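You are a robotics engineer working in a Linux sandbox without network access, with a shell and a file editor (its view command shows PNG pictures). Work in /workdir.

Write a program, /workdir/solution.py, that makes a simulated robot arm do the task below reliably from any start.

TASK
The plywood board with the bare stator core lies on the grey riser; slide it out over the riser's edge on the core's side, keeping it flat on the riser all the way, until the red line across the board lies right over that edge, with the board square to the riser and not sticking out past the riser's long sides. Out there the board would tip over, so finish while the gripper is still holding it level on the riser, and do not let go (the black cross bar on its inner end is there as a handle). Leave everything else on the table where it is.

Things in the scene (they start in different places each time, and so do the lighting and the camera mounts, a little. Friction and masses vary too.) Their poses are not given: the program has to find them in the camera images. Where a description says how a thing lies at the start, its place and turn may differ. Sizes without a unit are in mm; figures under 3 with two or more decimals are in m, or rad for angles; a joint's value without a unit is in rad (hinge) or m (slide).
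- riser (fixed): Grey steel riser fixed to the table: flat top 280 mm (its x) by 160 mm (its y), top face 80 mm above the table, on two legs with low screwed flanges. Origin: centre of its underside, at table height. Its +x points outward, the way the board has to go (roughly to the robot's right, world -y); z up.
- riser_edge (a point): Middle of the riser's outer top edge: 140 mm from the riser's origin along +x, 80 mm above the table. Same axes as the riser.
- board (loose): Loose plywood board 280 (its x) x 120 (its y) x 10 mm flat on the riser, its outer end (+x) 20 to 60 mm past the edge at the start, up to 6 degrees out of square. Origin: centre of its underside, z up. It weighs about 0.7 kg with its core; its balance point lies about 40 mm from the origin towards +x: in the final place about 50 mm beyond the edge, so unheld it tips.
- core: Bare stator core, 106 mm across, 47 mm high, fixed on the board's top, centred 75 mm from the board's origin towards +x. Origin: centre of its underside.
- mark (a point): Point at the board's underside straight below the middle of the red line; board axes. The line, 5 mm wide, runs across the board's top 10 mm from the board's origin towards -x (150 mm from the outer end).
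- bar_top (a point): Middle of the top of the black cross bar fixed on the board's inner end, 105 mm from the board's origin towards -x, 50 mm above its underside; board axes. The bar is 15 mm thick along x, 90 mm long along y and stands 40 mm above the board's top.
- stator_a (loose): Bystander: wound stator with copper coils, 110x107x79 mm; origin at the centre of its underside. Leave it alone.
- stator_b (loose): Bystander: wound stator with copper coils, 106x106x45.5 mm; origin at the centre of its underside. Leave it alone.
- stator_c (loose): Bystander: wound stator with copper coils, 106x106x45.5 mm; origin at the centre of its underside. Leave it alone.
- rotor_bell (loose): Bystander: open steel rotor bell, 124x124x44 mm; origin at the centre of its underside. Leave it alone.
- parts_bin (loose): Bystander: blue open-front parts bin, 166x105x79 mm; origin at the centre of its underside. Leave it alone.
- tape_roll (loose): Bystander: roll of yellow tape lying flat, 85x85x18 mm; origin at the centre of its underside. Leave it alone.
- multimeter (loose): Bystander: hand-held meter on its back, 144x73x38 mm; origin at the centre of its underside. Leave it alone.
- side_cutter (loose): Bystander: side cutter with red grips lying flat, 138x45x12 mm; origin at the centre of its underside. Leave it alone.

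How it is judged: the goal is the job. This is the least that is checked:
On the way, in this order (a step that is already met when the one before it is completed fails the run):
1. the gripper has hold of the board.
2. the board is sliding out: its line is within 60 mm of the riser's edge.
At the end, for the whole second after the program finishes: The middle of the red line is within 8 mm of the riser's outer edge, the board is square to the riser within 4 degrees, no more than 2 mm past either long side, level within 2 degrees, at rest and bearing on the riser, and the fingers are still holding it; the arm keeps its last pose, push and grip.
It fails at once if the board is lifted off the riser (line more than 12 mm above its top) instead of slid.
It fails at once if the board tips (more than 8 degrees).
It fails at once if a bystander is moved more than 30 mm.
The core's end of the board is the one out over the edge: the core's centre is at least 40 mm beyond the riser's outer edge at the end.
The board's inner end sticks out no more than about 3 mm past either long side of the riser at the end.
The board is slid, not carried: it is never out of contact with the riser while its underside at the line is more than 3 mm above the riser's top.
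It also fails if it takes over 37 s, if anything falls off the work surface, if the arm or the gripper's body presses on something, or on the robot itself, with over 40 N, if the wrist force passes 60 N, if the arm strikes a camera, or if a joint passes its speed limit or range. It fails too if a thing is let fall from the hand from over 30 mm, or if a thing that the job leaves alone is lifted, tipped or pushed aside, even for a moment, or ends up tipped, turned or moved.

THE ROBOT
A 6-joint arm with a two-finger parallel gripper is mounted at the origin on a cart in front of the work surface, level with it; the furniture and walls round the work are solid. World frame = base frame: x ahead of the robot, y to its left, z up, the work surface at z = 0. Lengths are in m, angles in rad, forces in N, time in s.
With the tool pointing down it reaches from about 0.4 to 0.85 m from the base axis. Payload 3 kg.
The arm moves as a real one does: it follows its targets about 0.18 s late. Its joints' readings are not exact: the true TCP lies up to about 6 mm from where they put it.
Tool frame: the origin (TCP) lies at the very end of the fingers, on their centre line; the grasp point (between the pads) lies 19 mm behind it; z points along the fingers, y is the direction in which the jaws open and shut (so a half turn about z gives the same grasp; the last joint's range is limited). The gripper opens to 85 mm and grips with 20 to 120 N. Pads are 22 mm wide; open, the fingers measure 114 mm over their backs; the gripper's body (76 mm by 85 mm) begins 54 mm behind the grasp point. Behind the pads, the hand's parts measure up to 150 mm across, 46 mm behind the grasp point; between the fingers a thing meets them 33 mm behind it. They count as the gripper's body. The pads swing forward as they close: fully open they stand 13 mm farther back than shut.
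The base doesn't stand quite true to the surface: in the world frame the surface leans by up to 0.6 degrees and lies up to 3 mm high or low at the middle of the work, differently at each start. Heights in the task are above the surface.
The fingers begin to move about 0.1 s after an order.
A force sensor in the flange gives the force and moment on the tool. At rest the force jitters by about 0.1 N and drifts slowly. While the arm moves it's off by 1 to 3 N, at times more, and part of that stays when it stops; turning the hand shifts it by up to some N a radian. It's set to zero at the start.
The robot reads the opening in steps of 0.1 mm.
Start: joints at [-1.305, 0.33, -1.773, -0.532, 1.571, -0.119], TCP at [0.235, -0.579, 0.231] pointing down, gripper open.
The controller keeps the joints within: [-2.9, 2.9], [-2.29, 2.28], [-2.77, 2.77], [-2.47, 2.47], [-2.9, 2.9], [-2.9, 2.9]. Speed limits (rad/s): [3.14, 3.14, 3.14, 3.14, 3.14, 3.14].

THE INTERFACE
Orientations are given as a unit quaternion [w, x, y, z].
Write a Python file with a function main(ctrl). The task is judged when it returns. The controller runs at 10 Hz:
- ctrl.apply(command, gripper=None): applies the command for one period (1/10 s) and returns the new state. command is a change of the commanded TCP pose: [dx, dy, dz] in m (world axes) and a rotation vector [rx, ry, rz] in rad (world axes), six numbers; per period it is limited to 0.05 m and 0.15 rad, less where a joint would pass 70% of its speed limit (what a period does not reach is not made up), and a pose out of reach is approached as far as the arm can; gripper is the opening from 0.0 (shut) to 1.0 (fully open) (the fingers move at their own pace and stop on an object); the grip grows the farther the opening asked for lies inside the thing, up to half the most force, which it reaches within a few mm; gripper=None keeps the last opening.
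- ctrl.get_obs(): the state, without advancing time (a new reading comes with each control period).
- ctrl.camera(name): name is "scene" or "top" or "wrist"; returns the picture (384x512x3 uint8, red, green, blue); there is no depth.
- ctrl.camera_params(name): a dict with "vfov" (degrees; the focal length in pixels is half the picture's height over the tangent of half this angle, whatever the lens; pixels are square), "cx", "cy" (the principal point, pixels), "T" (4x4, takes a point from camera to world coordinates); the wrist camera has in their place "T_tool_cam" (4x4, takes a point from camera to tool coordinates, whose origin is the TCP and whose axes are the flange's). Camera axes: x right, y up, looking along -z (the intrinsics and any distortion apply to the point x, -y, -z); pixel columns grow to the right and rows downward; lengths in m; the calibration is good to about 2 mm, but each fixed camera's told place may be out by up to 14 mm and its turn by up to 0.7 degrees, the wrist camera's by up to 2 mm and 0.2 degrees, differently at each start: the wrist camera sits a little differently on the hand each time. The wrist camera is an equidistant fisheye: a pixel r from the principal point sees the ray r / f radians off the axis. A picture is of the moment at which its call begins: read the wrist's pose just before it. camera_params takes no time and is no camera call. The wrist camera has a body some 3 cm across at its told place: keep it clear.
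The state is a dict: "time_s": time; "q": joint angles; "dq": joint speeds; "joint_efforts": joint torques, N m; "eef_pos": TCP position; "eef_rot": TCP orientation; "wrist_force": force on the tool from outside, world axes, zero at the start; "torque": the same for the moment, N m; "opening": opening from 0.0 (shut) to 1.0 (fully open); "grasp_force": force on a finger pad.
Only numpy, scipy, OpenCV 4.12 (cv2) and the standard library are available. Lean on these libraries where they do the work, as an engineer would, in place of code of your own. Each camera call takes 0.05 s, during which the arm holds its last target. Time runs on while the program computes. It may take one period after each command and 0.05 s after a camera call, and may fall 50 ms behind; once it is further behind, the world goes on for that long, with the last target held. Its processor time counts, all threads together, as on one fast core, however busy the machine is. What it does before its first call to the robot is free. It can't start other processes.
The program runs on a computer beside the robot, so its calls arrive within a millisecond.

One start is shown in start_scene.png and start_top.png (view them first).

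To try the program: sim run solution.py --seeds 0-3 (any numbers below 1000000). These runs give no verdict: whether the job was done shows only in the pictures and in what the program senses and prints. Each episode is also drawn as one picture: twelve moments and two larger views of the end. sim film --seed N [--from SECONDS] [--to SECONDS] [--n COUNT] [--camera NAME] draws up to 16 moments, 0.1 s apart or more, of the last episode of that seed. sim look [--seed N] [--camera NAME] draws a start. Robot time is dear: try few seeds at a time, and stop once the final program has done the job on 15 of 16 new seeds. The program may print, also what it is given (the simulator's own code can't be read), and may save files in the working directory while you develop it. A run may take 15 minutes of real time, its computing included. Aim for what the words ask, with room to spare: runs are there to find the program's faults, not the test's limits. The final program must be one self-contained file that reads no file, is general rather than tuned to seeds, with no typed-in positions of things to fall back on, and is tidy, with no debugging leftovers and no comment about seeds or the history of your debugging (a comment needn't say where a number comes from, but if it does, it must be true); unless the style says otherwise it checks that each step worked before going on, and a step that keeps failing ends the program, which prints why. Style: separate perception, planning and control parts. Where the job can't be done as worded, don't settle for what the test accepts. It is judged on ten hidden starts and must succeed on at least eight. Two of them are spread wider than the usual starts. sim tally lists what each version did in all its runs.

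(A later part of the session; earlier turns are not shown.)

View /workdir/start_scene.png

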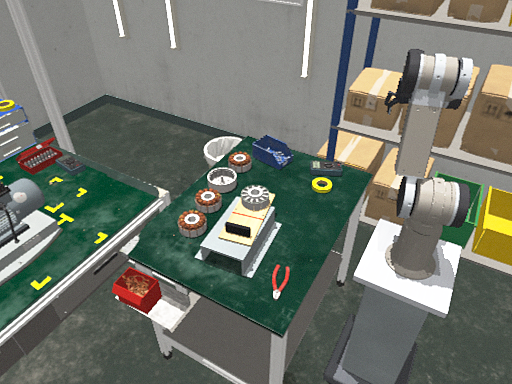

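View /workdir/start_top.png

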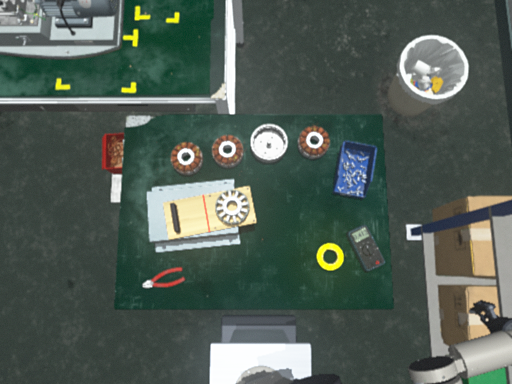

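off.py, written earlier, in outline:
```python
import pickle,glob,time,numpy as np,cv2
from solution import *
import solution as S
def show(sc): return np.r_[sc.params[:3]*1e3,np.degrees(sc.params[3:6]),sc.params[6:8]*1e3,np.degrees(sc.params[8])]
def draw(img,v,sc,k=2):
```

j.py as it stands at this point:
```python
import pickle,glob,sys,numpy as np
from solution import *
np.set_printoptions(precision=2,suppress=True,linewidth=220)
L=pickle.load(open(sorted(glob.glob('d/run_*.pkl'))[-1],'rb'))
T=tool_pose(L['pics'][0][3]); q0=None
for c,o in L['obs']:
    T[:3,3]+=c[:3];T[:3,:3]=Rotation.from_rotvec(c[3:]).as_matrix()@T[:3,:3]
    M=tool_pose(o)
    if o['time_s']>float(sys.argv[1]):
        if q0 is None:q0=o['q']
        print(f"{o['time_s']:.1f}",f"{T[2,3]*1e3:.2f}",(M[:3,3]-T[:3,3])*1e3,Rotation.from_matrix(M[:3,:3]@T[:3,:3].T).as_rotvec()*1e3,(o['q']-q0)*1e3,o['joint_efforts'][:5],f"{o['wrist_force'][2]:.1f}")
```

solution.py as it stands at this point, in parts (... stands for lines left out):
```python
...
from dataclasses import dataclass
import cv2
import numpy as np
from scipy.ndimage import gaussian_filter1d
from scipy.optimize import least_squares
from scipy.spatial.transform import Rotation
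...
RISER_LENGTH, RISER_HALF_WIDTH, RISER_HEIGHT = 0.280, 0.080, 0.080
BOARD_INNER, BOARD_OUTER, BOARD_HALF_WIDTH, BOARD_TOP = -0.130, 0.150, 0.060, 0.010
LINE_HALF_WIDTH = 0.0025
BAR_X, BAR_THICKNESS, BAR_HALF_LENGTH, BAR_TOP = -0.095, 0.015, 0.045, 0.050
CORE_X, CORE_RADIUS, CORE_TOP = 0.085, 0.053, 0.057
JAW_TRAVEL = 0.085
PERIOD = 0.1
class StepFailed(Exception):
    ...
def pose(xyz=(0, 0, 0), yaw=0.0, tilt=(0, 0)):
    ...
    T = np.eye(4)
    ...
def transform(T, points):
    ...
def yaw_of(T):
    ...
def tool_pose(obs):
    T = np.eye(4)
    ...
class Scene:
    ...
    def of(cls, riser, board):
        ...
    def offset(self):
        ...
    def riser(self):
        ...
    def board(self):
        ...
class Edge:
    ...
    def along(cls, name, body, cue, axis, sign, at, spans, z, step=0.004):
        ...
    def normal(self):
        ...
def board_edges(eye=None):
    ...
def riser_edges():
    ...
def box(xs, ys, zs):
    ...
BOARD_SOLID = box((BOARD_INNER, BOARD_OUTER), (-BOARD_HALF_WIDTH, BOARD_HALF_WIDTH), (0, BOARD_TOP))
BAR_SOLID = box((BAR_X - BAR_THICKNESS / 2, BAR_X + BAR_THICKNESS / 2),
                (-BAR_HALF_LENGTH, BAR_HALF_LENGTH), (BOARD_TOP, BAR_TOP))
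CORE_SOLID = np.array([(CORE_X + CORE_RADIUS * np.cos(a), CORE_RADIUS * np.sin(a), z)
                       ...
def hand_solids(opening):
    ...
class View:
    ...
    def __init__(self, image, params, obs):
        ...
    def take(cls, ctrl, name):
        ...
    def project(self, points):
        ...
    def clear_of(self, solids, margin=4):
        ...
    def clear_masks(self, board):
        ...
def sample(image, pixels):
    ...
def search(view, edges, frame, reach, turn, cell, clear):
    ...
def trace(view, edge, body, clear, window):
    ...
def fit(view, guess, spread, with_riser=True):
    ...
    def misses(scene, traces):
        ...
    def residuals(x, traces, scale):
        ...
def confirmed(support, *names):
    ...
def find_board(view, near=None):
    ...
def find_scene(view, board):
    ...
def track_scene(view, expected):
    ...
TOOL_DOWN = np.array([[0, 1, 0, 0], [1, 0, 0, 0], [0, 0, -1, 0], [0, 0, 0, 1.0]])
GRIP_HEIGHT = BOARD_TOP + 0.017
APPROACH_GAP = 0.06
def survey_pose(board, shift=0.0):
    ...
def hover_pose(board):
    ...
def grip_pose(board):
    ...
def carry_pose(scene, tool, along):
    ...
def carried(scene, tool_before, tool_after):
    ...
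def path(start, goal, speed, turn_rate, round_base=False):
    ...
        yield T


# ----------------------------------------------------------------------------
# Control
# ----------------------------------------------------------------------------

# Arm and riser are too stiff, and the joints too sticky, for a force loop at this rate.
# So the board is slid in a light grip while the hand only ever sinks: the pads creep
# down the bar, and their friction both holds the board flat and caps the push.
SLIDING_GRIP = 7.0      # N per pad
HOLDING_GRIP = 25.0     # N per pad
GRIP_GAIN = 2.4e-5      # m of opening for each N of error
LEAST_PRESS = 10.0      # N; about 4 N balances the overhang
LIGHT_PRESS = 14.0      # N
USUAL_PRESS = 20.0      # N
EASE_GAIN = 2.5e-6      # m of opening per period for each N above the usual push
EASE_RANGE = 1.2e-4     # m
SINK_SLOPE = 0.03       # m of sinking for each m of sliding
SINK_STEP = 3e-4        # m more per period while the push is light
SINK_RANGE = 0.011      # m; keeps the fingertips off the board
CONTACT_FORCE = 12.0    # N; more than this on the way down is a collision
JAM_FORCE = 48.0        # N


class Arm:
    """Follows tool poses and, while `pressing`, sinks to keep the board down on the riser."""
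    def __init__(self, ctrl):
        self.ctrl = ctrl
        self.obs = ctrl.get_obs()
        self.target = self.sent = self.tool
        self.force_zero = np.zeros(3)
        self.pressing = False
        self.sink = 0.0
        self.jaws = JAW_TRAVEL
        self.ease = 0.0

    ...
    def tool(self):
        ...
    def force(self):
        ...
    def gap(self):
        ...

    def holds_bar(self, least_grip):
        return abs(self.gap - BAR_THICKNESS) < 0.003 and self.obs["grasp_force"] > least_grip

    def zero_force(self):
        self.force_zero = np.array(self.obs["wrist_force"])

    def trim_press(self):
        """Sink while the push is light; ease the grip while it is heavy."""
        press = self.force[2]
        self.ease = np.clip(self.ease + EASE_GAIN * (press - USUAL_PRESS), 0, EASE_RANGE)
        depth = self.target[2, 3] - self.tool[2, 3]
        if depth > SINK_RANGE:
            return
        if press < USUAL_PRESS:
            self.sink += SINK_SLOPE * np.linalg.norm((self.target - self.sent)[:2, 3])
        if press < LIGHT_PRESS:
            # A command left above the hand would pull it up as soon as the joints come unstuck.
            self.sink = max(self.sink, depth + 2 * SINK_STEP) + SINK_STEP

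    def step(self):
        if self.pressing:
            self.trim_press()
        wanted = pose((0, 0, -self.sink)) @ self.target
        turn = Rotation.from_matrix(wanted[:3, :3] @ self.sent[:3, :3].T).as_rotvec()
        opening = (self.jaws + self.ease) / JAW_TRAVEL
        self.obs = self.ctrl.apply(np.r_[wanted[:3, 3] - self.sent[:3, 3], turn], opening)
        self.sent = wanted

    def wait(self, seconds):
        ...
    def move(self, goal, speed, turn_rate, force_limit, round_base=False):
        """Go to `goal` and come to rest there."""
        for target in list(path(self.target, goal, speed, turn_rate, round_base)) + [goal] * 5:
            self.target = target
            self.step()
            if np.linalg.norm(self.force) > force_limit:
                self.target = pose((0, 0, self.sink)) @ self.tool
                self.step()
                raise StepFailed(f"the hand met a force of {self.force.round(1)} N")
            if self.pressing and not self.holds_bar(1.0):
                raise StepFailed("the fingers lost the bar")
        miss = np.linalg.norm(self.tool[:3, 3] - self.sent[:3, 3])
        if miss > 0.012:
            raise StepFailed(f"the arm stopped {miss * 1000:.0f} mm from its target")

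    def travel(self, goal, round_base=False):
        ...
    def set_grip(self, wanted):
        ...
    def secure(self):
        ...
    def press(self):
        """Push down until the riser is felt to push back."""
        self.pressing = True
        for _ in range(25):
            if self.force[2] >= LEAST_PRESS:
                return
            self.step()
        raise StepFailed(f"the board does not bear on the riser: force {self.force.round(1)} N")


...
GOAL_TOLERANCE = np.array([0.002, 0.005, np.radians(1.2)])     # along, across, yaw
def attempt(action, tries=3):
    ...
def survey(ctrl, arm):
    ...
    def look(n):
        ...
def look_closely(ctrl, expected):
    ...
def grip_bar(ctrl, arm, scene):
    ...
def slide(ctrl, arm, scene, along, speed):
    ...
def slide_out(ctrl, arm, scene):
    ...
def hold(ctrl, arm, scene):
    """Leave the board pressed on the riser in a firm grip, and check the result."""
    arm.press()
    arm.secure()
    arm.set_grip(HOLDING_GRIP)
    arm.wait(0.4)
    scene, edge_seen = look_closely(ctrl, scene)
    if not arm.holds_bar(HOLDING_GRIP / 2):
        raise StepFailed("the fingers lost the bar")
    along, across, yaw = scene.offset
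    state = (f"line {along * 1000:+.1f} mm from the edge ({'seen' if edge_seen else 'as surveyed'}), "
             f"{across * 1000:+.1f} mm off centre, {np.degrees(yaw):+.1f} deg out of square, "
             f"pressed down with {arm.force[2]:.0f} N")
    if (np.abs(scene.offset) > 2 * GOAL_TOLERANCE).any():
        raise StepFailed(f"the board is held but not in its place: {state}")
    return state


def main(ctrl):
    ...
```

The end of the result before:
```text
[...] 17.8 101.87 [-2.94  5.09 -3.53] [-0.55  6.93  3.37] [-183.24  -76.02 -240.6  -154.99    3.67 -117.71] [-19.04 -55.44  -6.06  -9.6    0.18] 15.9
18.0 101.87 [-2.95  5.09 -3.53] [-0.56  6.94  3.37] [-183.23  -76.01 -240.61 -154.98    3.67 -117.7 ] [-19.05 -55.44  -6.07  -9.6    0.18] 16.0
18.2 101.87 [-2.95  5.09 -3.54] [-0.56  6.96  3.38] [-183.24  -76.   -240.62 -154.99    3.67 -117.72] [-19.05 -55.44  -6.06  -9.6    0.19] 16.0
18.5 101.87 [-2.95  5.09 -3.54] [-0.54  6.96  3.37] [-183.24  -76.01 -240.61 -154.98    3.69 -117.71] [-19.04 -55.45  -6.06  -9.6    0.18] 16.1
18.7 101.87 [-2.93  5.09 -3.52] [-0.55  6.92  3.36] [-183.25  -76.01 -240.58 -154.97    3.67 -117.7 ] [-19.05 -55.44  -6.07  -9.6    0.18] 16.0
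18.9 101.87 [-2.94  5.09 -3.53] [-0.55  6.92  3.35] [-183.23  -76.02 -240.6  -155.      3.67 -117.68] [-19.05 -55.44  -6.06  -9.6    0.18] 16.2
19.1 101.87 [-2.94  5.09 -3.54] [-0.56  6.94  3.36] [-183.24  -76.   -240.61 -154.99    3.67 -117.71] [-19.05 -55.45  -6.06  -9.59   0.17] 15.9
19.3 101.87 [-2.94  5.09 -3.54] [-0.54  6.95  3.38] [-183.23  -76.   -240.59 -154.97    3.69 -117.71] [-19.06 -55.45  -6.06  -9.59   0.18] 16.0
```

```bash
cd /workdir; python3 - <<'E'
s=open('solution.py').read()
def rep(a,b):
    global s
    assert s.count(a)==1,a
    s=s.replace(a,b)
i=s.index("    def trim_press");j=s.index("    def step(self)")
s=s[:i]+'''    def trim_press(self):
        """Ease the grip while the push is heavy; restore it and sink while the push is light."""
        press = self.force[2]
        light = press < LIGHT_PRESS
        self.ease = 0.0 if light else np.clip(self.ease + EASE_GAIN * (press - USUAL_PRESS), 0, EASE_RANGE)
        depth = self.target[2, 3] - self.tool[2, 3]
        already_sinking = depth - self.depth > SINK_STEP / 2
        self.depth = depth
        if already_sinking or depth > SINK_RANGE:
            return
        if light:
            # A command left above the hand would pull it up as soon as the joints come unstuck.
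            self.sink = max(self.sink, depth + 2 * SINK_STEP) + SINK_STEP
        elif press < USUAL_PRESS:
            self.sink += SINK_SLOPE * np.linalg.norm((self.target - self.sent)[:2, 3])

'''+s[j:]
rep("        self.sink = 0.0\n","        self.sink = 0.0         # commanded, below the target\n        self.depth = 0.0        # measured, below the target\n")
rep("        self.ease = 0.0\n","        self.ease = 0.0         # added to the jaws' opening\n")
rep("USUAL_PRESS = 20.0","USUAL_PRESS = 22.0");rep("EASE_RANGE = 1.2e-4 ","EASE_RANGE = 8e-5   ");rep("SINK_RANGE = 0.011","SINK_RANGE = 0.010")
rep("miss > 0.012","miss > 0.015")
open('solution.py','w').write(s)
E
mv d/run_* old/; cat solution.py harness.txt > dev.py; sim run dev.py --seeds 6-7; sim run dev.py --seeds 3;  python3 ana.py 3 | grep -v '^  *[0-9]'
```

```text
seed 6: ran (18.81 s, 0.61 s of it while the program computed)
  peaks (forces smoothed over 0.04 s; joint_speed as a share of its limit): {'wrist_N': 38.81, 'joint_speed': 0.21}
  printed:
    Done: line -0.5 mm from the edge (seen), -1.6 mm off centre, -0.2 deg out of square, pressed down with 36 N
seed 7: ran (20.68 s, 0.68 s of it while the program computed)
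  peaks (forces smoothed over 0.04 s; joint_speed as a share of its limit): {'wrist_N': 30.97, 'joint_speed': 0.22}
  printed:
    Done: line -1.0 mm from the edge (seen), +0.2 mm off centre, -0.7 deg out of square, pressed down with 25 N
seed 6 drawn, picture: /workdir/pics/film_18_6.png
seed 7 drawn, picture: /workdir/pics/film_18_7.png
2 run
seed 3: ran (20.47 s, 0.67 s of it while the program computed)
  peaks (forces smoothed over 0.04 s; joint_speed as a share of its limit): {'wrist_N': 32.84, 'joint_speed': 0.22}
  printed:
    Done: line +1.0 mm from the edge (seen), +1.7 mm off centre, +0.0 deg out of square, pressed down with 30 N
seed 3 drawn, picture: /workdir/pics/film_19_3.png
1 run
d/run_1799214105.457_252.517.pkl
  F min [-13.91  -5.91  -1.93] max [ 1.24  4.9  36.07] Fz in slide min 10.41902811405781 end [-13.68  -5.78  36.02] grip 21.95419281721115 14.680913348946133 t 17.3583
  tip above board 17.8 11.4 grip min 8.8 Fz 1 1 2 1 1 -2 -2 -2 -2 -1 19 25 21 20 15 23 26 24 25 24 25 27 23 24 24 24 24 24 24 24 24 24 24 24 24 24 24 24 24 22 22 22 22 21 21 21 21 21 21 21 21 21 21 20 21 21 21 21 21 10 23 25 28 26 30 30 29 29 33 33 33 33 36 36 36
d/run_1799214107.944_252.517.pkl
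  F min [-12.57  -9.55  -3.19] max [ 3.35  5.03 28.28] Fz in slide min 5.382596011850852 end [-5.36 -9.49 25.43] grip 20.300754010677338 14.798360655737705 t 19.2333
  tip above board 17.9 7.3 grip min 6.4 Fz 4 4 4 4 4 -3 -3 -3 -3 -3 13 19 19 14 19 21 26 27 28 28 28 27 28 27 28 27 27 27 28 27 27 28 27 28 27 25 26 26 22 20 18 14 13 14 14 14 14 14 14 14 14 15 15 15 14 15 16 15 15 15 15 15 15 15 14 13 12 13 7 5 13 17 22 24 24 25 25 26 25 25 26 25
d/run_1799214142.257_252.517.pkl
  F min [-11.99  -6.69  -3.1 ] max [ 0.59  5.31 30.72] Fz in slide min 3.347101442127423 end [-11.63  -3.46  30.54] grip 22.308760285377502 14.563466042154564 t 19.0167
  tip above board 18.1 12.4 grip min 8.0 Fz 2 2 2 3 3 -3 -3 -3 -3 7 22 25 25 25 16 20 19 20 22 21 22 21 23 23 23 23 23 23 23 23 23 23 23 24 24 22 20 22 19 16 17 18 19 21 22 22 24 26 23 22 27 26 20 21 21 21 18 15 15 15 14 14 14 14 14 4 3 11 17 19 21 23 24 25 24 24 24 24 24 24 28 28 28 28 30 30 30
```

```bash
cd /workdir; python3 - <<'E'
s=open('solution.py').read()
def rep(a,b):
    global s
    assert s.count(a)==1,a
    s=s.replace(a,b)
rep("        self.depth = depth\n","        self.depth, self.deepest = depth, max(depth, self.deepest)\n        self.rise = max(self.rise, self.deepest - depth)\n")
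rep("        self.depth = 0.0        # measured, below the target\n","        self.depth = 0.0        # measured, below the target\n        self.deepest = -np.inf\n        self.rise = 0.0         # the most the hand has come back up, taking the bar with it\n")
rep('''f"pressed down with {arm.force[2]:.0f} N")''','''f"pressed down with {arm.force[2]:.0f} N; on the way the hand sank "
             f"{arm.deepest * 1000:.1f} mm and rose at most {arm.rise * 1000:.1f} mm")''')
rep('''    if not arm.holds_bar(HOLDING_GRIP / 2):
        raise StepFailed("the fingers lost the bar")
''','''    if not arm.holds_bar(HOLDING_GRIP / 2):
        raise StepFailed("the fingers lost the bar")
    if arm.force[2] < LEAST_PRESS / 2:
        raise StepFailed(f"the board is held but not pressed on the riser: force {arm.force.round(1)} N")
''')
rep("        for _ in range(25):\n","        for _ in range(25):\n")
rep('''# Arm and riser are too stiff, and the joints too sticky, for a force loop at this rate.
# So the board is slid in a light grip while the hand only ever sinks: the pads creep
# down the bar, and their friction both holds the board flat and caps the push.''','''# Arm and riser are too stiff, and the joints too sticky, to hold a push by moving up and
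# down. So the board is slid in a light grip and the hand is only ever told to sink: the pads
# creep down the bar, and their friction both holds the board flat and caps the push.''')
open('solution.py','w').write(s)
import pickle,glob,numpy as np
from off import *
for f in sorted(glob.glob('d/run_*.pkl')):
    L=pickle.load(open(f,'rb')); Ti=np.linalg.inv(Scene(L['fits'][4][1]).riser)
    z=np.array([(Ti@tool_pose(o))[2,3] for c,o in L['obs'] if o['grasp_force']>3])
    print((z-np.minimum.accumulate(z)).max()*1e3)
E
sed -n '/^# Planning/,$p' solution.py; python3 -m pyflakes solution.py; awk 'length>112' solution.py
```

```text
0.22648531982709386
0.04090564321339307
0.06513477351031971
# Planning
# ----------------------------------------------------------------------------

# Tool pointing down, jaws closing along the board, wrist camera on the board's +y side.
TOOL_DOWN = np.array([[0, 1, 0, 0], [1, 0, 0, 0], [0, 0, -1, 0], [0, 0, 0, 1.0]])
GRIP_HEIGHT = BOARD_TOP + 0.017
APPROACH_GAP = 0.06


def survey_pose(board, shift=0.0):
    """Board and riser fit in the picture, and the riser's top hides its -y flange."""
    level = pose((*board[:2, 3], RISER_HEIGHT), yaw_of(board))
    return level @ pose((-0.025, -0.025 + shift, 0.170)) @ TOOL_DOWN


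def hover_pose(board):
    return board @ pose((BAR_X, 0, BAR_TOP + 0.025)) @ TOOL_DOWN


def grip_pose(board):
    return board @ pose((BAR_X, 0, GRIP_HEIGHT)) @ TOOL_DOWN


def carry_pose(scene, tool, along):
    """Tool pose that leaves the held board square and centred, its line `along` from the edge."""
    return scene.riser @ pose((along, 0, 0)) @ np.linalg.inv(scene.board) @ tool


def carried(scene, tool_before, tool_after):
    """The scene expected after the tool has moved with the board in its fingers."""
    return Scene.of(scene.riser, tool_after @ np.linalg.inv(tool_before) @ scene.board)


def path(start, goal, speed, turn_rate, round_base=False):
    """One pose per period, with a smooth start and stop; straight, or on an arc round the base."""
    a, b = start[:3, 3], goal[:3, 3]
    turn = Rotation.from_matrix(goal[:3, :3] @ start[:3, :3].T).as_rotvec()
    duration = max(np.linalg.norm(b - a) / speed, np.linalg.norm(turn) / turn_rate, 0.5)
    if round_base:
        a, b = (np.array([np.hypot(*p[:2]), np.arctan2(p[1], p[0]), p[2]]) for p in (a, b))
    for t in np.linspace(0, 1, int(np.ceil(duration / PERIOD)) + 1)[1:]:
        s = t * t * (3 - 2 * t)
        p = a + s * (b - a)
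        T = pose((p[0] * np.cos(p[1]), p[0] * np.sin(p[1]), p[2]) if round_base else p)
        T[:3, :3] = Rotation.from_rotvec(s * turn).as_matrix() @ start[:3, :3]
        yield T


# ----------------------------------------------------------------------------
# Control
# ----------------------------------------------------------------------------

# Arm and riser are too stiff, and the joints too sticky, to hold a push by moving up and
# down. So the board is slid in a light grip and the hand is only ever told to sink: the pads
# creep down the bar, and their friction both holds the board flat and caps the push.
SLIDING_GRIP = 7.0      # N per pad
HOLDING_GRIP = 25.0     # N per pad
GRIP_GAIN = 2.4e-5      # m of opening for each N of error
LEAST_PRESS = 10.0      # N; about 4 N balances the overhang
LIGHT_PRESS = 14.0      # N
USUAL_PRESS = 22.0      # N
EASE_GAIN = 2.5e-6      # m of opening per period for each N above the usual push
EASE_RANGE = 8e-5       # m
SINK_SLOPE = 0.03       # m of sinking for each m of sliding
SINK_STEP = 3e-4        # m more per period while the push is light
SINK_RANGE = 0.010      # m; keeps the fingertips off the board
CONTACT_FORCE = 12.0    # N; more than this on the way down is a collision
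JAM_FORCE = 48.0        # N


class Arm:
    """Follows tool poses and, while `pressing`, sinks to keep the board down on the riser."""

    def __init__(self, ctrl):
        self.ctrl = ctrl
        self.obs = ctrl.get_obs()
        self.target = self.sent = self.tool
        self.force_zero = np.zeros(3)
        self.pressing = False
        self.sink = 0.0         # commanded, below the target
        self.depth = 0.0        # measured, below the target
        self.deepest = -np.inf
        self.rise = 0.0         # the most the hand has come back up, taking the bar with it
        self.jaws = JAW_TRAVEL
        self.ease = 0.0         # added to the jaws' opening

    @property
    def tool(self):
        return tool_pose(self.obs)

    @property
    def force(self):
        return self.obs["wrist_force"] - self.force_zero

    @property
    def gap(self):
        return self.obs["opening"] * JAW_TRAVEL

    def holds_bar(self, least_grip):
        return abs(self.gap - BAR_THICKNESS) < 0.003 and self.obs["grasp_force"] > least_grip

    def zero_force(self):
        self.force_zero = np.array(self.obs["wrist_force"])

    def trim_press(self):
        """Ease the grip while the push is heavy; restore it and sink while the push is light."""
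        press = self.force[2]
        light = press < LIGHT_PRESS
        self.ease = 0.0 if light else np.clip(self.ease + EASE_GAIN * (press - USUAL_PRESS), 0, EASE_RANGE)
        depth = self.target[2, 3] - self.tool[2, 3]
        already_sinking = depth - self.depth > SINK_STEP / 2
        self.depth, self.deepest = depth, max(depth, self.deepest)
        self.rise = max(self.rise, self.deepest - depth)
        if already_sinking or depth > SINK_RANGE:
            return
        if light:
            # A command left above the hand would pull it up as soon as the joints come unstuck.
            self.sink = max(self.sink, depth + 2 * SINK_STEP) + SINK_STEP
        elif press < USUAL_PRESS:
            self.sink += SINK_SLOPE * np.linalg.norm((self.target - self.sent)[:2, 3])

    def step(self):
        if self.pressing:
            self.trim_press()
        wanted = pose((0, 0, -self.sink)) @ self.target
        turn = Rotation.from_matrix(wanted[:3, :3] @ self.sent[:3, :3].T).as_rotvec()
        opening = (self.jaws + self.ease) / JAW_TRAVEL
        self.obs = self.ctrl.apply(np.r_[wanted[:3, 3] - self.sent[:3, 3], turn], opening)
        self.sent = wanted

    def wait(self, seconds):
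        for _ in range(round(seconds / PERIOD)):
            self.step()

    def move(self, goal, speed, turn_rate, force_limit, round_base=False):
        """Go to `goal` and come to rest there."""
        for target in list(path(self.target, goal, speed, turn_rate, round_base)) + [goal] * 5:
            self.target = target
            self.step()
            if np.linalg.norm(self.force) > force_limit:
                self.target = pose((0, 0, self.sink)) @ self.tool
                self.step()
                raise StepFailed(f"the hand met a force of {self.force.round(1)} N")
            if self.pressing and not self.holds_bar(1.0):
                raise StepFailed("the fingers lost the bar")
        miss = np.linalg.norm(self.tool[:3, 3] - self.sent[:3, 3])
        if miss > 0.015:
            raise StepFailed(f"the arm stopped {miss * 1000:.0f} mm from its target")

    def travel(self, goal, round_base=False):
        self.move(goal, 0.25 if round_base else 0.12, 0.7, 30.0, round_base)

    def set_grip(self, wanted):
        """Trim the opening until the pads press on the bar with `wanted` N."""
        self.jaws = max(self.jaws, self.gap - 0.0005)
        for _ in range(12):
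            self.wait(0.2)
            excess = self.obs["grasp_force"] - wanted
            if abs(excess) < 0.2 * wanted:
                return
            self.jaws += GRIP_GAIN * excess
        raise StepFailed(f"the grip stays at {self.obs['grasp_force']:.0f} N instead of {wanted:.0f} N")

    def secure(self):
        """Stop trimming and take a firm grip."""
        self.pressing = False
        self.jaws -= GRIP_GAIN * (HOLDING_GRIP - SLIDING_GRIP)
        self.wait(0.2)

    def press(self):
        """Push down until the riser is felt to push back."""
        self.pressing = True
        for _ in range(25):
            if self.force[2] >= LEAST_PRESS:
                return
            self.step()
        raise StepFailed(f"the board does not bear on the riser: force {self.force.round(1)} N")


# ----------------------------------------------------------------------------
# The job
# ----------------------------------------------------------------------------

GOAL_TOLERANCE = np.array([0.002, 0.005, np.radians(1.2)])     # along, across, yaw


def attempt(action, tries=3):
    """Call action(n) for n = 0, 1, ... until it works; pass on the last failure."""
    for n in range(tries):
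        try:
            return action(n)
        except StepFailed as failure:
            if n == tries - 1:
                raise
            print(f"Trying again: {failure}")


def survey(ctrl, arm):
    """Find the board with a fixed camera, then board and riser with the wrist camera."""
    rough = attempt(lambda n: find_board(View.take(ctrl, ("top", "scene")[n % 2])), tries=4)
    rough = pose((*rough[:2, 3], RISER_HEIGHT), yaw_of(rough))
    arm.travel(survey_pose(rough), round_base=True)
    board = attempt(lambda n: find_board(View.take(ctrl, "wrist"), rough))

    def look(n):
        arm.travel(survey_pose(board, shift=(0, 0.025, -0.02)[n]))
        return find_scene(View.take(ctrl, "wrist"), board)
    return attempt(look)


def look_closely(ctrl, expected):
    return attempt(lambda n: track_scene(View.take(ctrl, "wrist"), expected))


def grip_bar(ctrl, arm, scene):
    arm.jaws = APPROACH_GAP
    arm.travel(hover_pose(scene.board))
    scene, _ = look_closely(ctrl, scene)
    arm.zero_force()
    arm.move(grip_pose(scene.board), 0.05, 0.3, CONTACT_FORCE)
    arm.zero_force()
    arm.jaws = 0.0
    arm.wait(1.0)
    if not arm.holds_bar(HOLDING_GRIP):
        gap, arm.jaws = arm.gap, APPROACH_GAP
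        arm.wait(0.8)
        raise StepFailed(f"the fingers closed to {gap * 1000:.1f} mm without holding the bar")
    return scene


def slide(ctrl, arm, scene, along, speed):
    """Slide the held board square and centred to `along`, and look where it got to."""
    before = arm.tool
    arm.move(carry_pose(scene, arm.target, along), speed, 0.1, JAM_FORCE)
    return look_closely(ctrl, carried(scene, before, arm.tool))


def slide_out(ctrl, arm, scene):
    arm.set_grip(SLIDING_GRIP)
    arm.press()
    scene, _ = look_closely(ctrl, scene)
    # Square up on the first stretch, while the board's balance point is still over the riser.
    scene, _ = slide(ctrl, arm, scene, min(scene.offset[0] + 0.04, -0.05), 0.025)
    scene, _ = slide(ctrl, arm, scene, -0.012, 0.03)
    for _ in range(4):
        scene, _ = slide(ctrl, arm, scene, 0.0, 0.012)
        if (np.abs(scene.offset) < GOAL_TOLERANCE).all():
            break
    return scene


def hold(ctrl, arm, scene):
    """Leave the board pressed on the riser in a firm grip, and check the result."""
    arm.press()
    arm.secure()
    arm.set_grip(HOLDING_GRIP)
    arm.wait(0.4)
    scene, edge_seen = look_closely(ctrl, scene)
    if not arm.holds_bar(HOLDING_GRIP / 2):
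        raise StepFailed("the fingers lost the bar")
    if arm.force[2] < LEAST_PRESS / 2:
        raise StepFailed(f"the board is held but not pressed on the riser: force {arm.force.round(1)} N")
    along, across, yaw = scene.offset
    state = (f"line {along * 1000:+.1f} mm from the edge ({'seen' if edge_seen else 'as surveyed'}), "
             f"{across * 1000:+.1f} mm off centre, {np.degrees(yaw):+.1f} deg out of square, "
             f"pressed down with {arm.force[2]:.0f} N; on the way the hand sank "
             f"{arm.deepest * 1000:.1f} mm and rose at most {arm.rise * 1000:.1f} mm")
    if (np.abs(scene.offset) > 2 * GOAL_TOLERANCE).any():
        raise StepFailed(f"the board is held but not in its place: {state}")
    return state


def main(ctrl):
    arm = Arm(ctrl)
    try:
        found = survey(ctrl, arm)
        scene = attempt(lambda n: grip_bar(ctrl, arm, found), tries=2)
        scene = slide_out(ctrl, arm, scene)
        print(f"Done: {hold(ctrl, arm, scene)}")
    except StepFailed as failure:
        if arm.pressing:
            arm.secure()
        print(f"Stopped: {failure}")
```

```bash
cd /workdir; sim run solution.py --seeds 100-107
```

```text
seed 100: ran (18.32 s, 0.67 s of it while the program computed)
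  peaks (forces smoothed over 0.04 s; joint_speed as a share of its limit): {'wrist_N': 29.84, 'joint_speed': 0.22}
  printed:
    Done: line -0.5 mm from the edge (seen), +0.6 mm off centre, -0.5 deg out of square, pressed down with 24 N; on the way the hand sank 6.0 mm and rose at most 0.0 mm
seed 101: ran (19.43 s, 0.68 s of it while the program computed)
  peaks (forces smoothed over 0.04 s; joint_speed as a share of its limit): {'wrist_N': 25.26, 'joint_speed': 0.21}
  printed:
    Done: line +0.1 mm from the edge (seen), -0.7 mm off centre, -0.1 deg out of square, pressed down with 22 N; on the way the hand sank 6.8 mm and rose at most 0.0 mm
seed 102: ran (19.01 s, 0.76 s of it while the program computed)
  peaks (forces smoothed over 0.04 s; joint_speed as a share of its limit): {'wrist_N': 24.01, 'joint_speed': 0.21}
  printed:
    Done: line +0.2 mm from the edge (seen), -0.5 mm off centre, +0.1 deg out of square, pressed down with 19 N; on the way the hand sank 6.9 mm and rose at most 0.0 mm
seed 103: ran (19.1 s, 0.75 s of it while the program computed)
  peaks (forces smoothed over 0.04 s; joint_speed as a share of its limit): {'wrist_N': 25.96, 'joint_speed': 0.23}
  printed:
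    Done: line +1.9 mm from the edge (seen), +2.8 mm off centre, -0.1 deg out of square, pressed down with 22 N; on the way the hand sank 4.0 mm and rose at most 0.1 mm
seed 104: ran (19.55 s, 0.7 s of it while the program computed)
  peaks (forces smoothed over 0.04 s; joint_speed as a share of its limit): {'wrist_N': 27.02, 'joint_speed': 0.22}
  printed:
    Done: line +0.3 mm from the edge (seen), -0.2 mm off centre, +0.0 deg out of square, pressed down with 23 N; on the way the hand sank 5.4 mm and rose at most 0.0 mm
seed 105: ran (19.87 s, 0.72 s of it while the program computed)
  peaks (forces smoothed over 0.04 s; joint_speed as a share of its limit): {'wrist_N': 33.74, 'joint_speed': 0.22}
  printed:
    Done: line +0.4 mm from the edge (seen), +0.0 mm off centre, +0.1 deg out of square, pressed down with 23 N; on the way the hand sank 6.2 mm and rose at most 0.0 mm
seed 106: ran (17.98 s, 0.63 s of it while the program computed)
  peaks (forces smoothed over 0.04 s; joint_speed as a share of its limit): {'wrist_N': 28.38, 'joint_speed': 0.21}
  printed:
    Done: line +0.0 mm from the edge (seen), -1.5 mm off centre, -0.0 deg out of square, pressed down with 24 N; on the way the hand sank 3.6 mm and rose at most 0.1 mm
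seed 107: ran (19.05 s, 0.7 s of it while the program computed)
  peaks (forces smoothed over 0.04 s; joint_speed as a share of its limit): {'wrist_N': 28.81, 'joint_speed': 0.22}
  printed:
    Done: line +0.1 mm from the edge (seen), -0.1 mm off centre, -0.0 deg out of square, pressed down with 18 N; on the way the hand sank 5.9 mm and rose at most 0.0 mm
seed 100 drawn, picture: /workdir/pics/film_27_100.png
seed 101 drawn, picture: /workdir/pics/film_27_101.png
seed 102 drawn, picture: /workdir/pics/film_27_102.png
seed 103 drawn, picture: /workdir/pics/film_27_103.png
seed 104 drawn, picture: /workdir/pics/film_27_104.png
seed 105 drawn, picture: /workdir/pics/film_27_105.png
seed 106 drawn, picture: /workdir/pics/film_27_106.png
seed 107 drawn, picture: /workdir/pics/film_27_107.png
8 run
```

View /workdir/pics/film_27_103.png

```bash
cd /workdir; sim run solution.py --seeds 108-115
```

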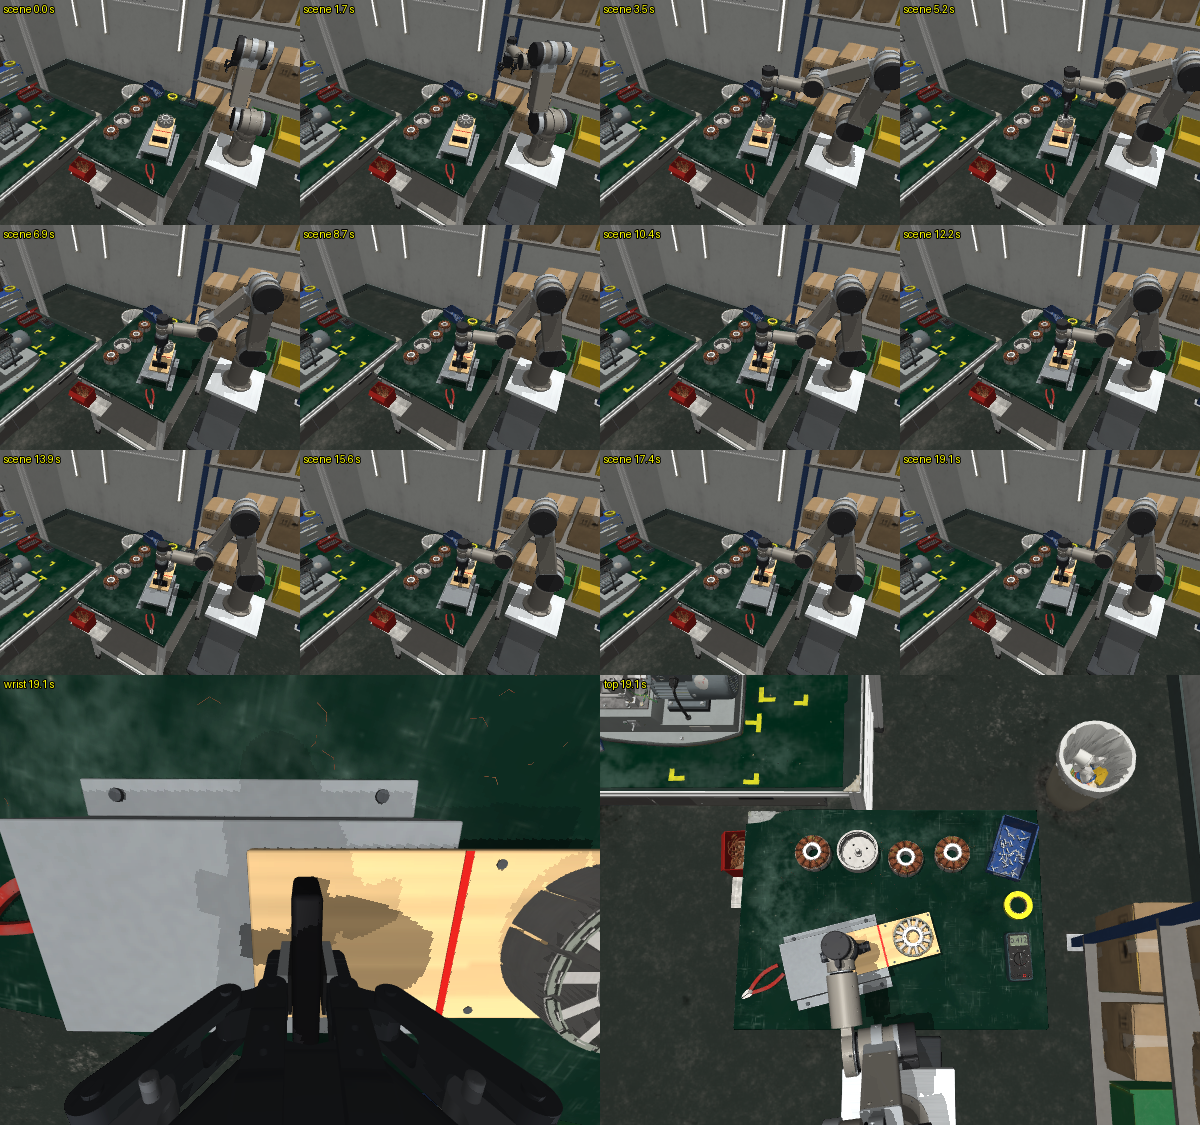

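```text
seed 108: ran (19.96 s, 0.71 s of it while the program computed)
  peaks (forces smoothed over 0.04 s; joint_speed as a share of its limit): {'wrist_N': 27.58, 'joint_speed': 0.23}
  printed:
    Done: line +0.2 mm from the edge (seen), +0.1 mm off centre, +0.0 deg out of square, pressed down with 26 N; on the way the hand sank 4.8 mm and rose at most 0.0 mm
seed 109: ran (19.4 s, 0.75 s of it while the program computed)
  peaks (forces smoothed over 0.04 s; joint_speed as a share of its limit): {'wrist_N': 26.08, 'joint_speed': 0.21}
  printed:
    Done: line +0.2 mm from the edge (seen), +0.1 mm off centre, -0.0 deg out of square, pressed down with 24 N; on the way the hand sank 5.7 mm and rose at most 0.1 mm
seed 110: ran (19.96 s, 0.71 s of it while the program computed)
  peaks (forces smoothed over 0.04 s; joint_speed as a share of its limit): {'wrist_N': 25.8, 'joint_speed': 0.2}
  printed:
    Done: line +0.3 mm from the edge (seen), -0.1 mm off centre, -0.0 deg out of square, pressed down with 21 N; on the way the hand sank 7.2 mm and rose at most 0.0 mm
seed 111: ran (18.97 s, 0.62 s of it while the program computed)
  peaks (forces smoothed over 0.04 s; joint_speed as a share of its limit): {'wrist_N': 32.24, 'joint_speed': 0.22}
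  printed:
    Done: line +0.2 mm from the edge (seen), -0.1 mm off centre, +0.1 deg out of square, pressed down with 27 N; on the way the hand sank 5.2 mm and rose at most 0.0 mm
seed 112: ran (20.07 s, 0.72 s of it while the program computed)
  peaks (forces smoothed over 0.04 s; joint_speed as a share of its limit): {'wrist_N': 28.04, 'joint_speed': 0.22}
  printed:
    Done: line +0.3 mm from the edge (seen), -0.1 mm off centre, +0.0 deg out of square, pressed down with 24 N; on the way the hand sank 4.6 mm and rose at most 0.1 mm
seed 113: ran (18.83 s, 0.68 s of it while the program computed)
  peaks (forces smoothed over 0.04 s; joint_speed as a share of its limit): {'wrist_N': 25.93, 'joint_speed': 0.2}
  printed:
    Done: line -0.0 mm from the edge (seen), -0.3 mm off centre, -0.2 deg out of square, pressed down with 23 N; on the way the hand sank 12.4 mm and rose at most 0.0 mm
seed 114: ran (18.87 s, 0.72 s of it while the program computed)
  peaks (forces smoothed over 0.04 s; joint_speed as a share of its limit): {'wrist_N': 27.61, 'joint_speed': 0.22}
  printed:
    Done: line -0.3 mm from the edge (seen), +0.9 mm off centre, +0.1 deg out of square, pressed down with 25 N; on the way the hand sank 5.1 mm and rose at most 0.1 mm
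seed 115: ran (20.54 s, 0.79 s of it while the program computed)
  peaks (forces smoothed over 0.04 s; joint_speed as a share of its limit): {'wrist_N': 24.44, 'joint_speed': 0.21}
  printed:
    Done: line -0.0 mm from the edge (seen), +0.1 mm off centre, -0.0 deg out of square, pressed down with 22 N; on the way the hand sank 6.8 mm and rose at most 0.0 mm
seed 108 drawn, picture: /workdir/pics/film_35_108.png
seed 109 drawn, picture: /workdir/pics/film_35_109.png
seed 110 drawn, picture: /workdir/pics/film_35_110.png
seed 111 drawn, picture: /workdir/pics/film_35_111.png
seed 112 drawn, picture: /workdir/pics/film_35_112.png
seed 113 drawn, picture: /workdir/pics/film_35_113.png
seed 114 drawn, picture: /workdir/pics/film_35_114.png
seed 115 drawn, picture: /workdir/pics/film_35_115.png
8 run
```

```bash
cd /workdir; for s in $(seq 100 115); do sim look --seed $s --camera top >/dev/null; done; python3 - <<'E'
import cv2,glob,numpy as np
A=[];B=[]
for s in range(100,116):
    f=cv2.imread(glob.glob(f'pics/film_*_{s}.png')[0]); w=f[675:,:600]; t=f[675:,600:]
    l=cv2.resize(cv2.imread(f'pics/look_{s}.png'),(600,450))
    A.append(np.hstack([cv2.resize(w[60:360,200:600],(240,180)),cv2.resize(t[110:380,110:470],(240,180))]))
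    g=lambda i:cv2.cvtColor(i,cv2.COLOR_BGR2GRAY)
    B.append(np.dstack([g(t),g(t),g(l)])[100:380,90:490])
m=lambda X:np.vstack([np.hstack(X[i:i+4]) for i in range(0,16,4)])
cv2.imwrite('d/a.png',m(A));cv2.imwrite('d/b.png',m(B))
E
sim tally
```

View /workdir/d/a.png

View /workdir/d/b.png

```text
version 1, probe.py: 1 runs, on seeds 0; peak wrist force 0 N, highest fall 0 mm, largest shift of a thing to be left alone 0 mm
version 2, probe.py: 2 runs, on seeds 1-2; peak wrist force 1 N, highest fall 0 mm, largest shift of a thing to be left alone 0 mm
version 3, dev.py: 1 runs, on seeds 2; peak wrist force 43 N, highest fall 0 mm, largest shift of a thing to be left alone 0 mm
version 4, dev.py: 1 runs, on seeds 2; peak wrist force 40 N, highest fall 0 mm, largest shift of a thing to be left alone 0 mm
version 5, dev.py: 1 runs, on seeds 2; peak wrist force 29 N, highest fall 0 mm, largest shift of a thing to be left alone 0 mm
version 6, dev.py: 4 runs, on seeds 5-6,9,11; peak wrist force 44 N, highest fall 0 mm, largest shift of a thing to be left alone 0 mm
version 7, dev.py: 3 runs, on seeds 3-4,6; peak wrist force 29 N, highest fall 0 mm, largest shift of a thing to be left alone 0 mm
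version 8, dev.py: 3 runs, on seeds 3,7-8; peak wrist force 32 N, highest fall 0 mm, largest shift of a thing to be left alone 0 mm
version 9, dev.py: 3 runs, on seeds 3,6-7; peak wrist force 39 N, highest fall 0 mm, largest shift of a thing to be left alone 0 mm
version 10, solution.py as it stands: 16 runs, on seeds 100-115; peak wrist force 34 N, highest fall 0 mm, largest shift of a thing to be left alone 0 mm
[ WARN:0@0.032] global loadsave.cpp:275 findDecoder imread_('pics/look_100.png'): can't open/read file: check file path/integrity
Traceback (most recent call last):
  File "<stdin>", line 5, in <module>
cv2.error: OpenCV(4.12.0) /io/opencv/modules/imgproc/src/resize.cpp:4208: error: (-215:Assertion failed) !ssize.empty() in function 'resize'
```

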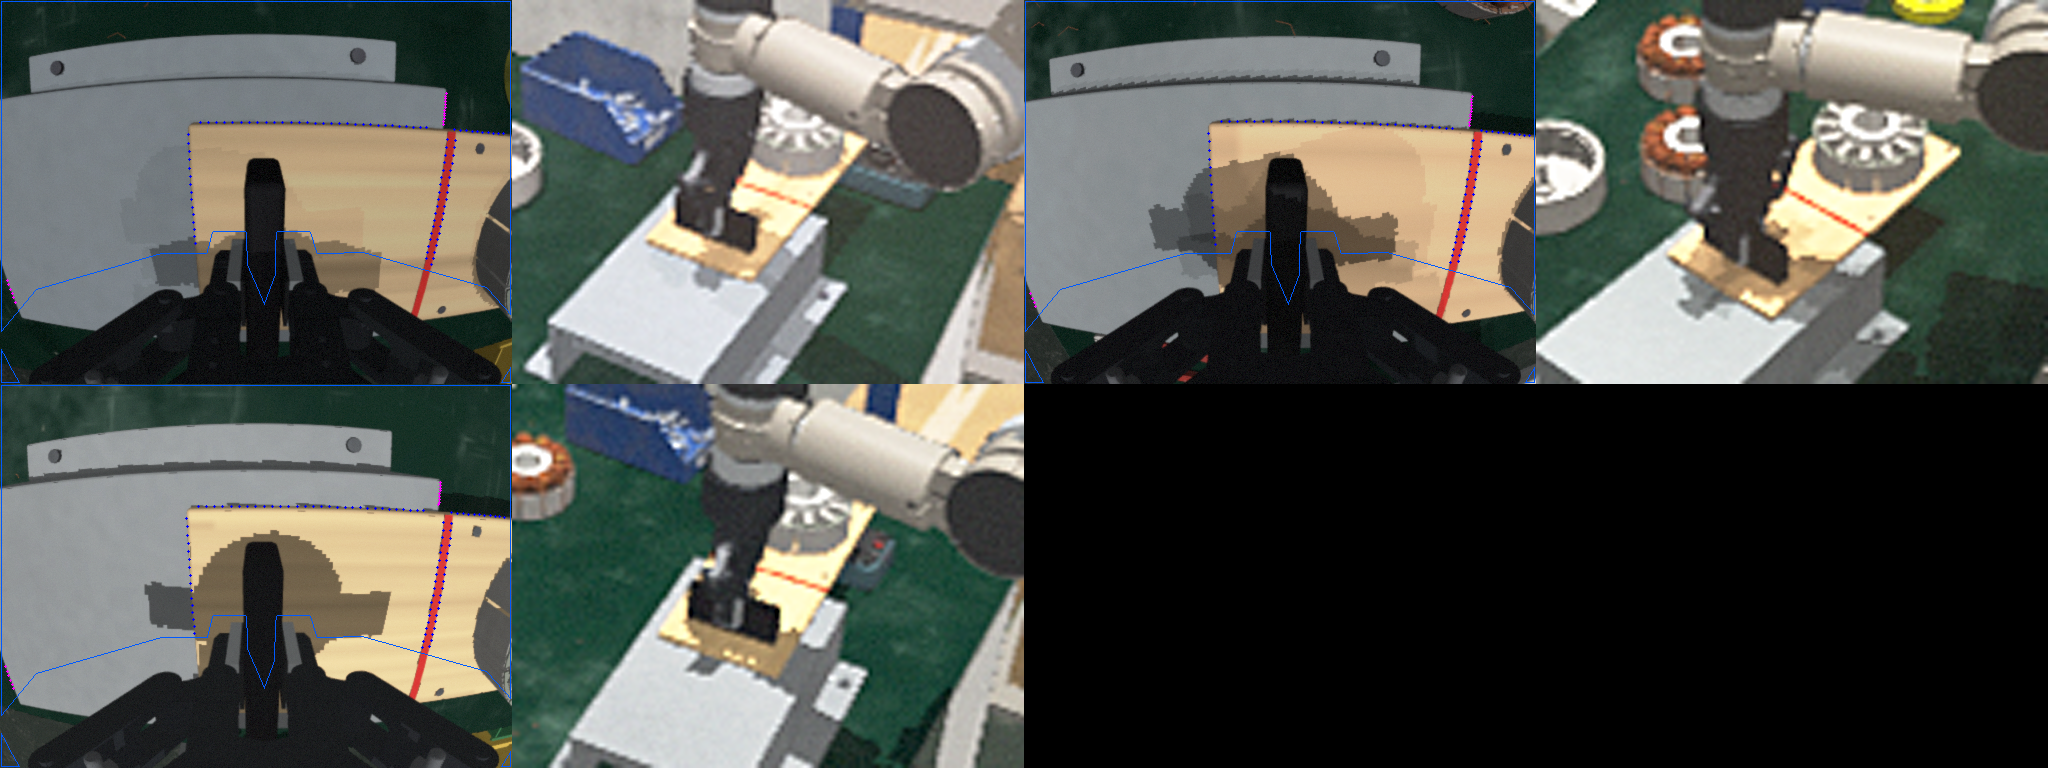

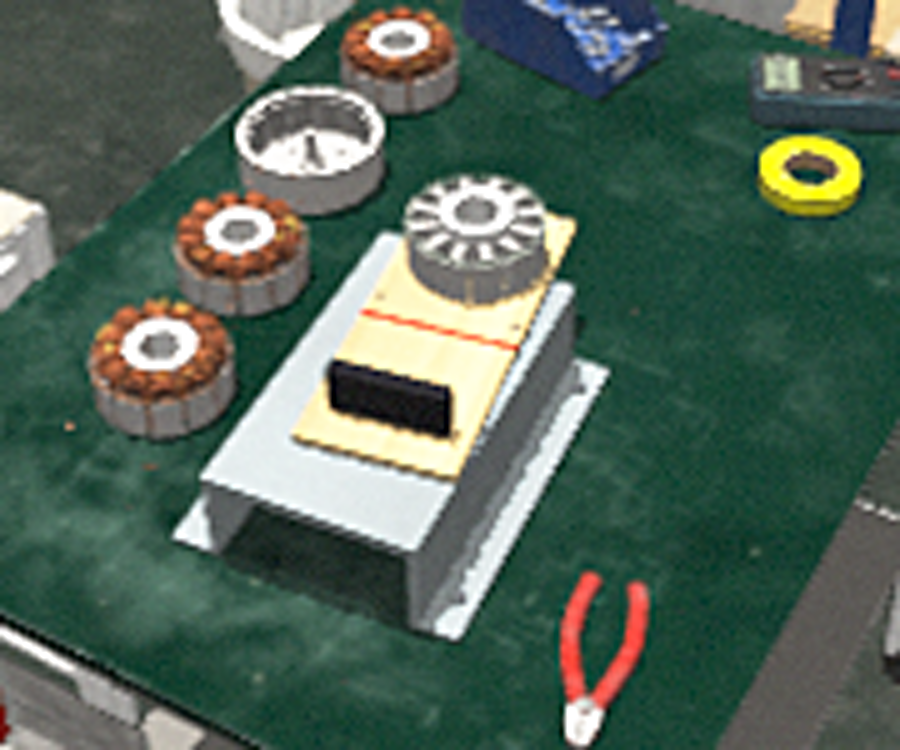

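```bash
cd /workdir; python3 - <<'E'
import cv2,glob,numpy as np
A=[]
for s in range(100,116):
    f=cv2.imread(glob.glob(f'pics/film_*_{s}.png')[0]); w=f[675:,:600]; t=f[675:,600:]
    A.append(np.hstack([cv2.resize(w[60:360,200:600],(240,180),interpolation=cv2.INTER_AREA),cv2.resize(t[130:355,130:430],(240,180),interpolation=cv2.INTER_AREA)]))
cv2.imwrite('d/ends.png',np.vstack([np.hstack(A[i:i+4]) for i in range(0,16,4)]))
E
```

View /workdir/d/ends.png

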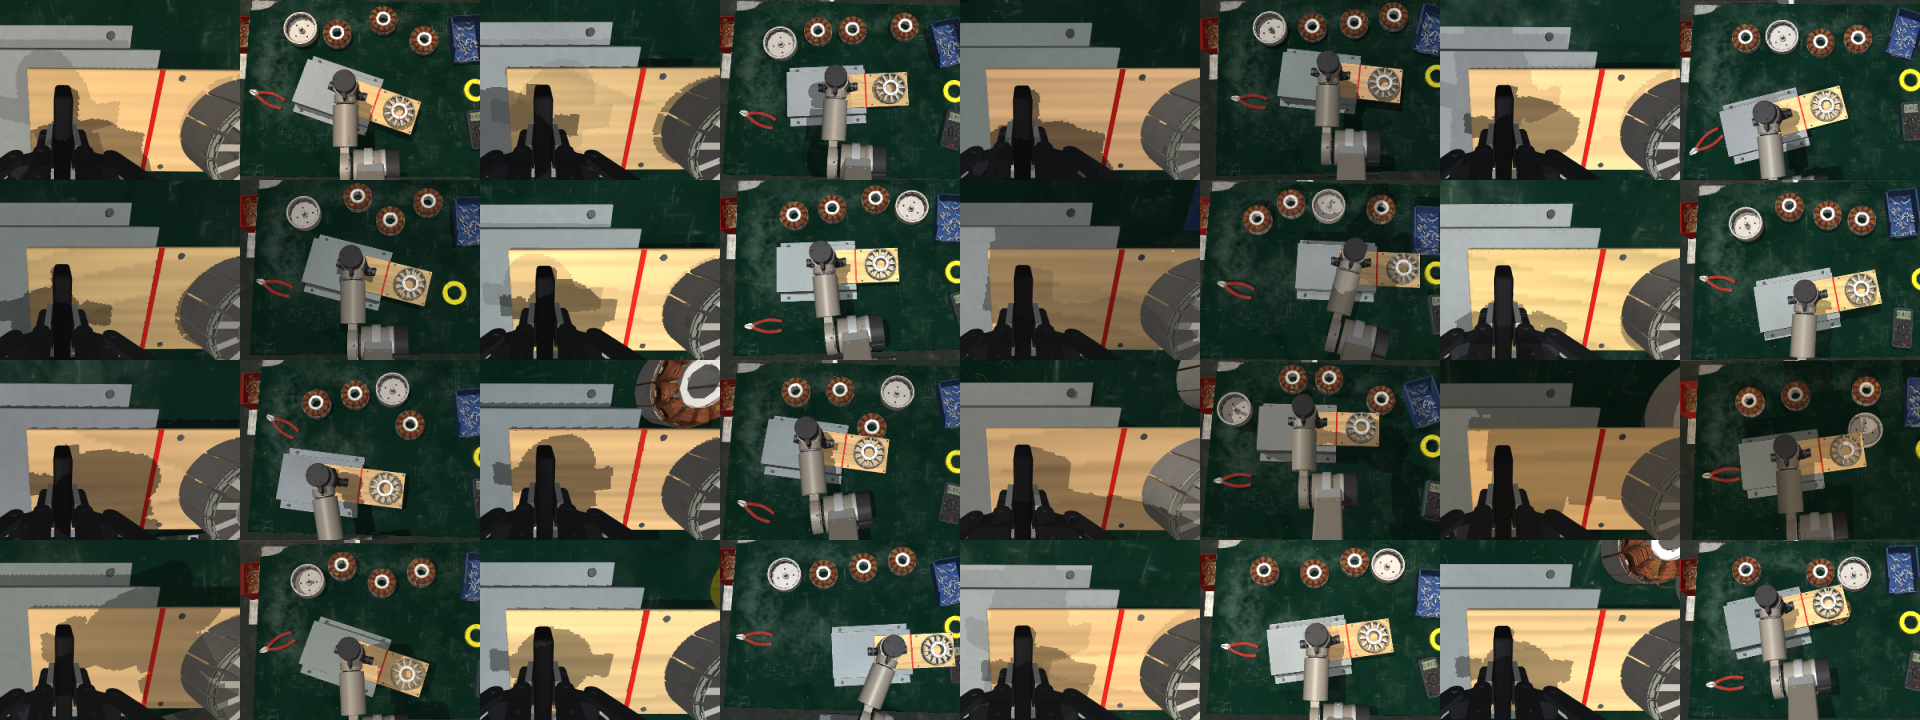

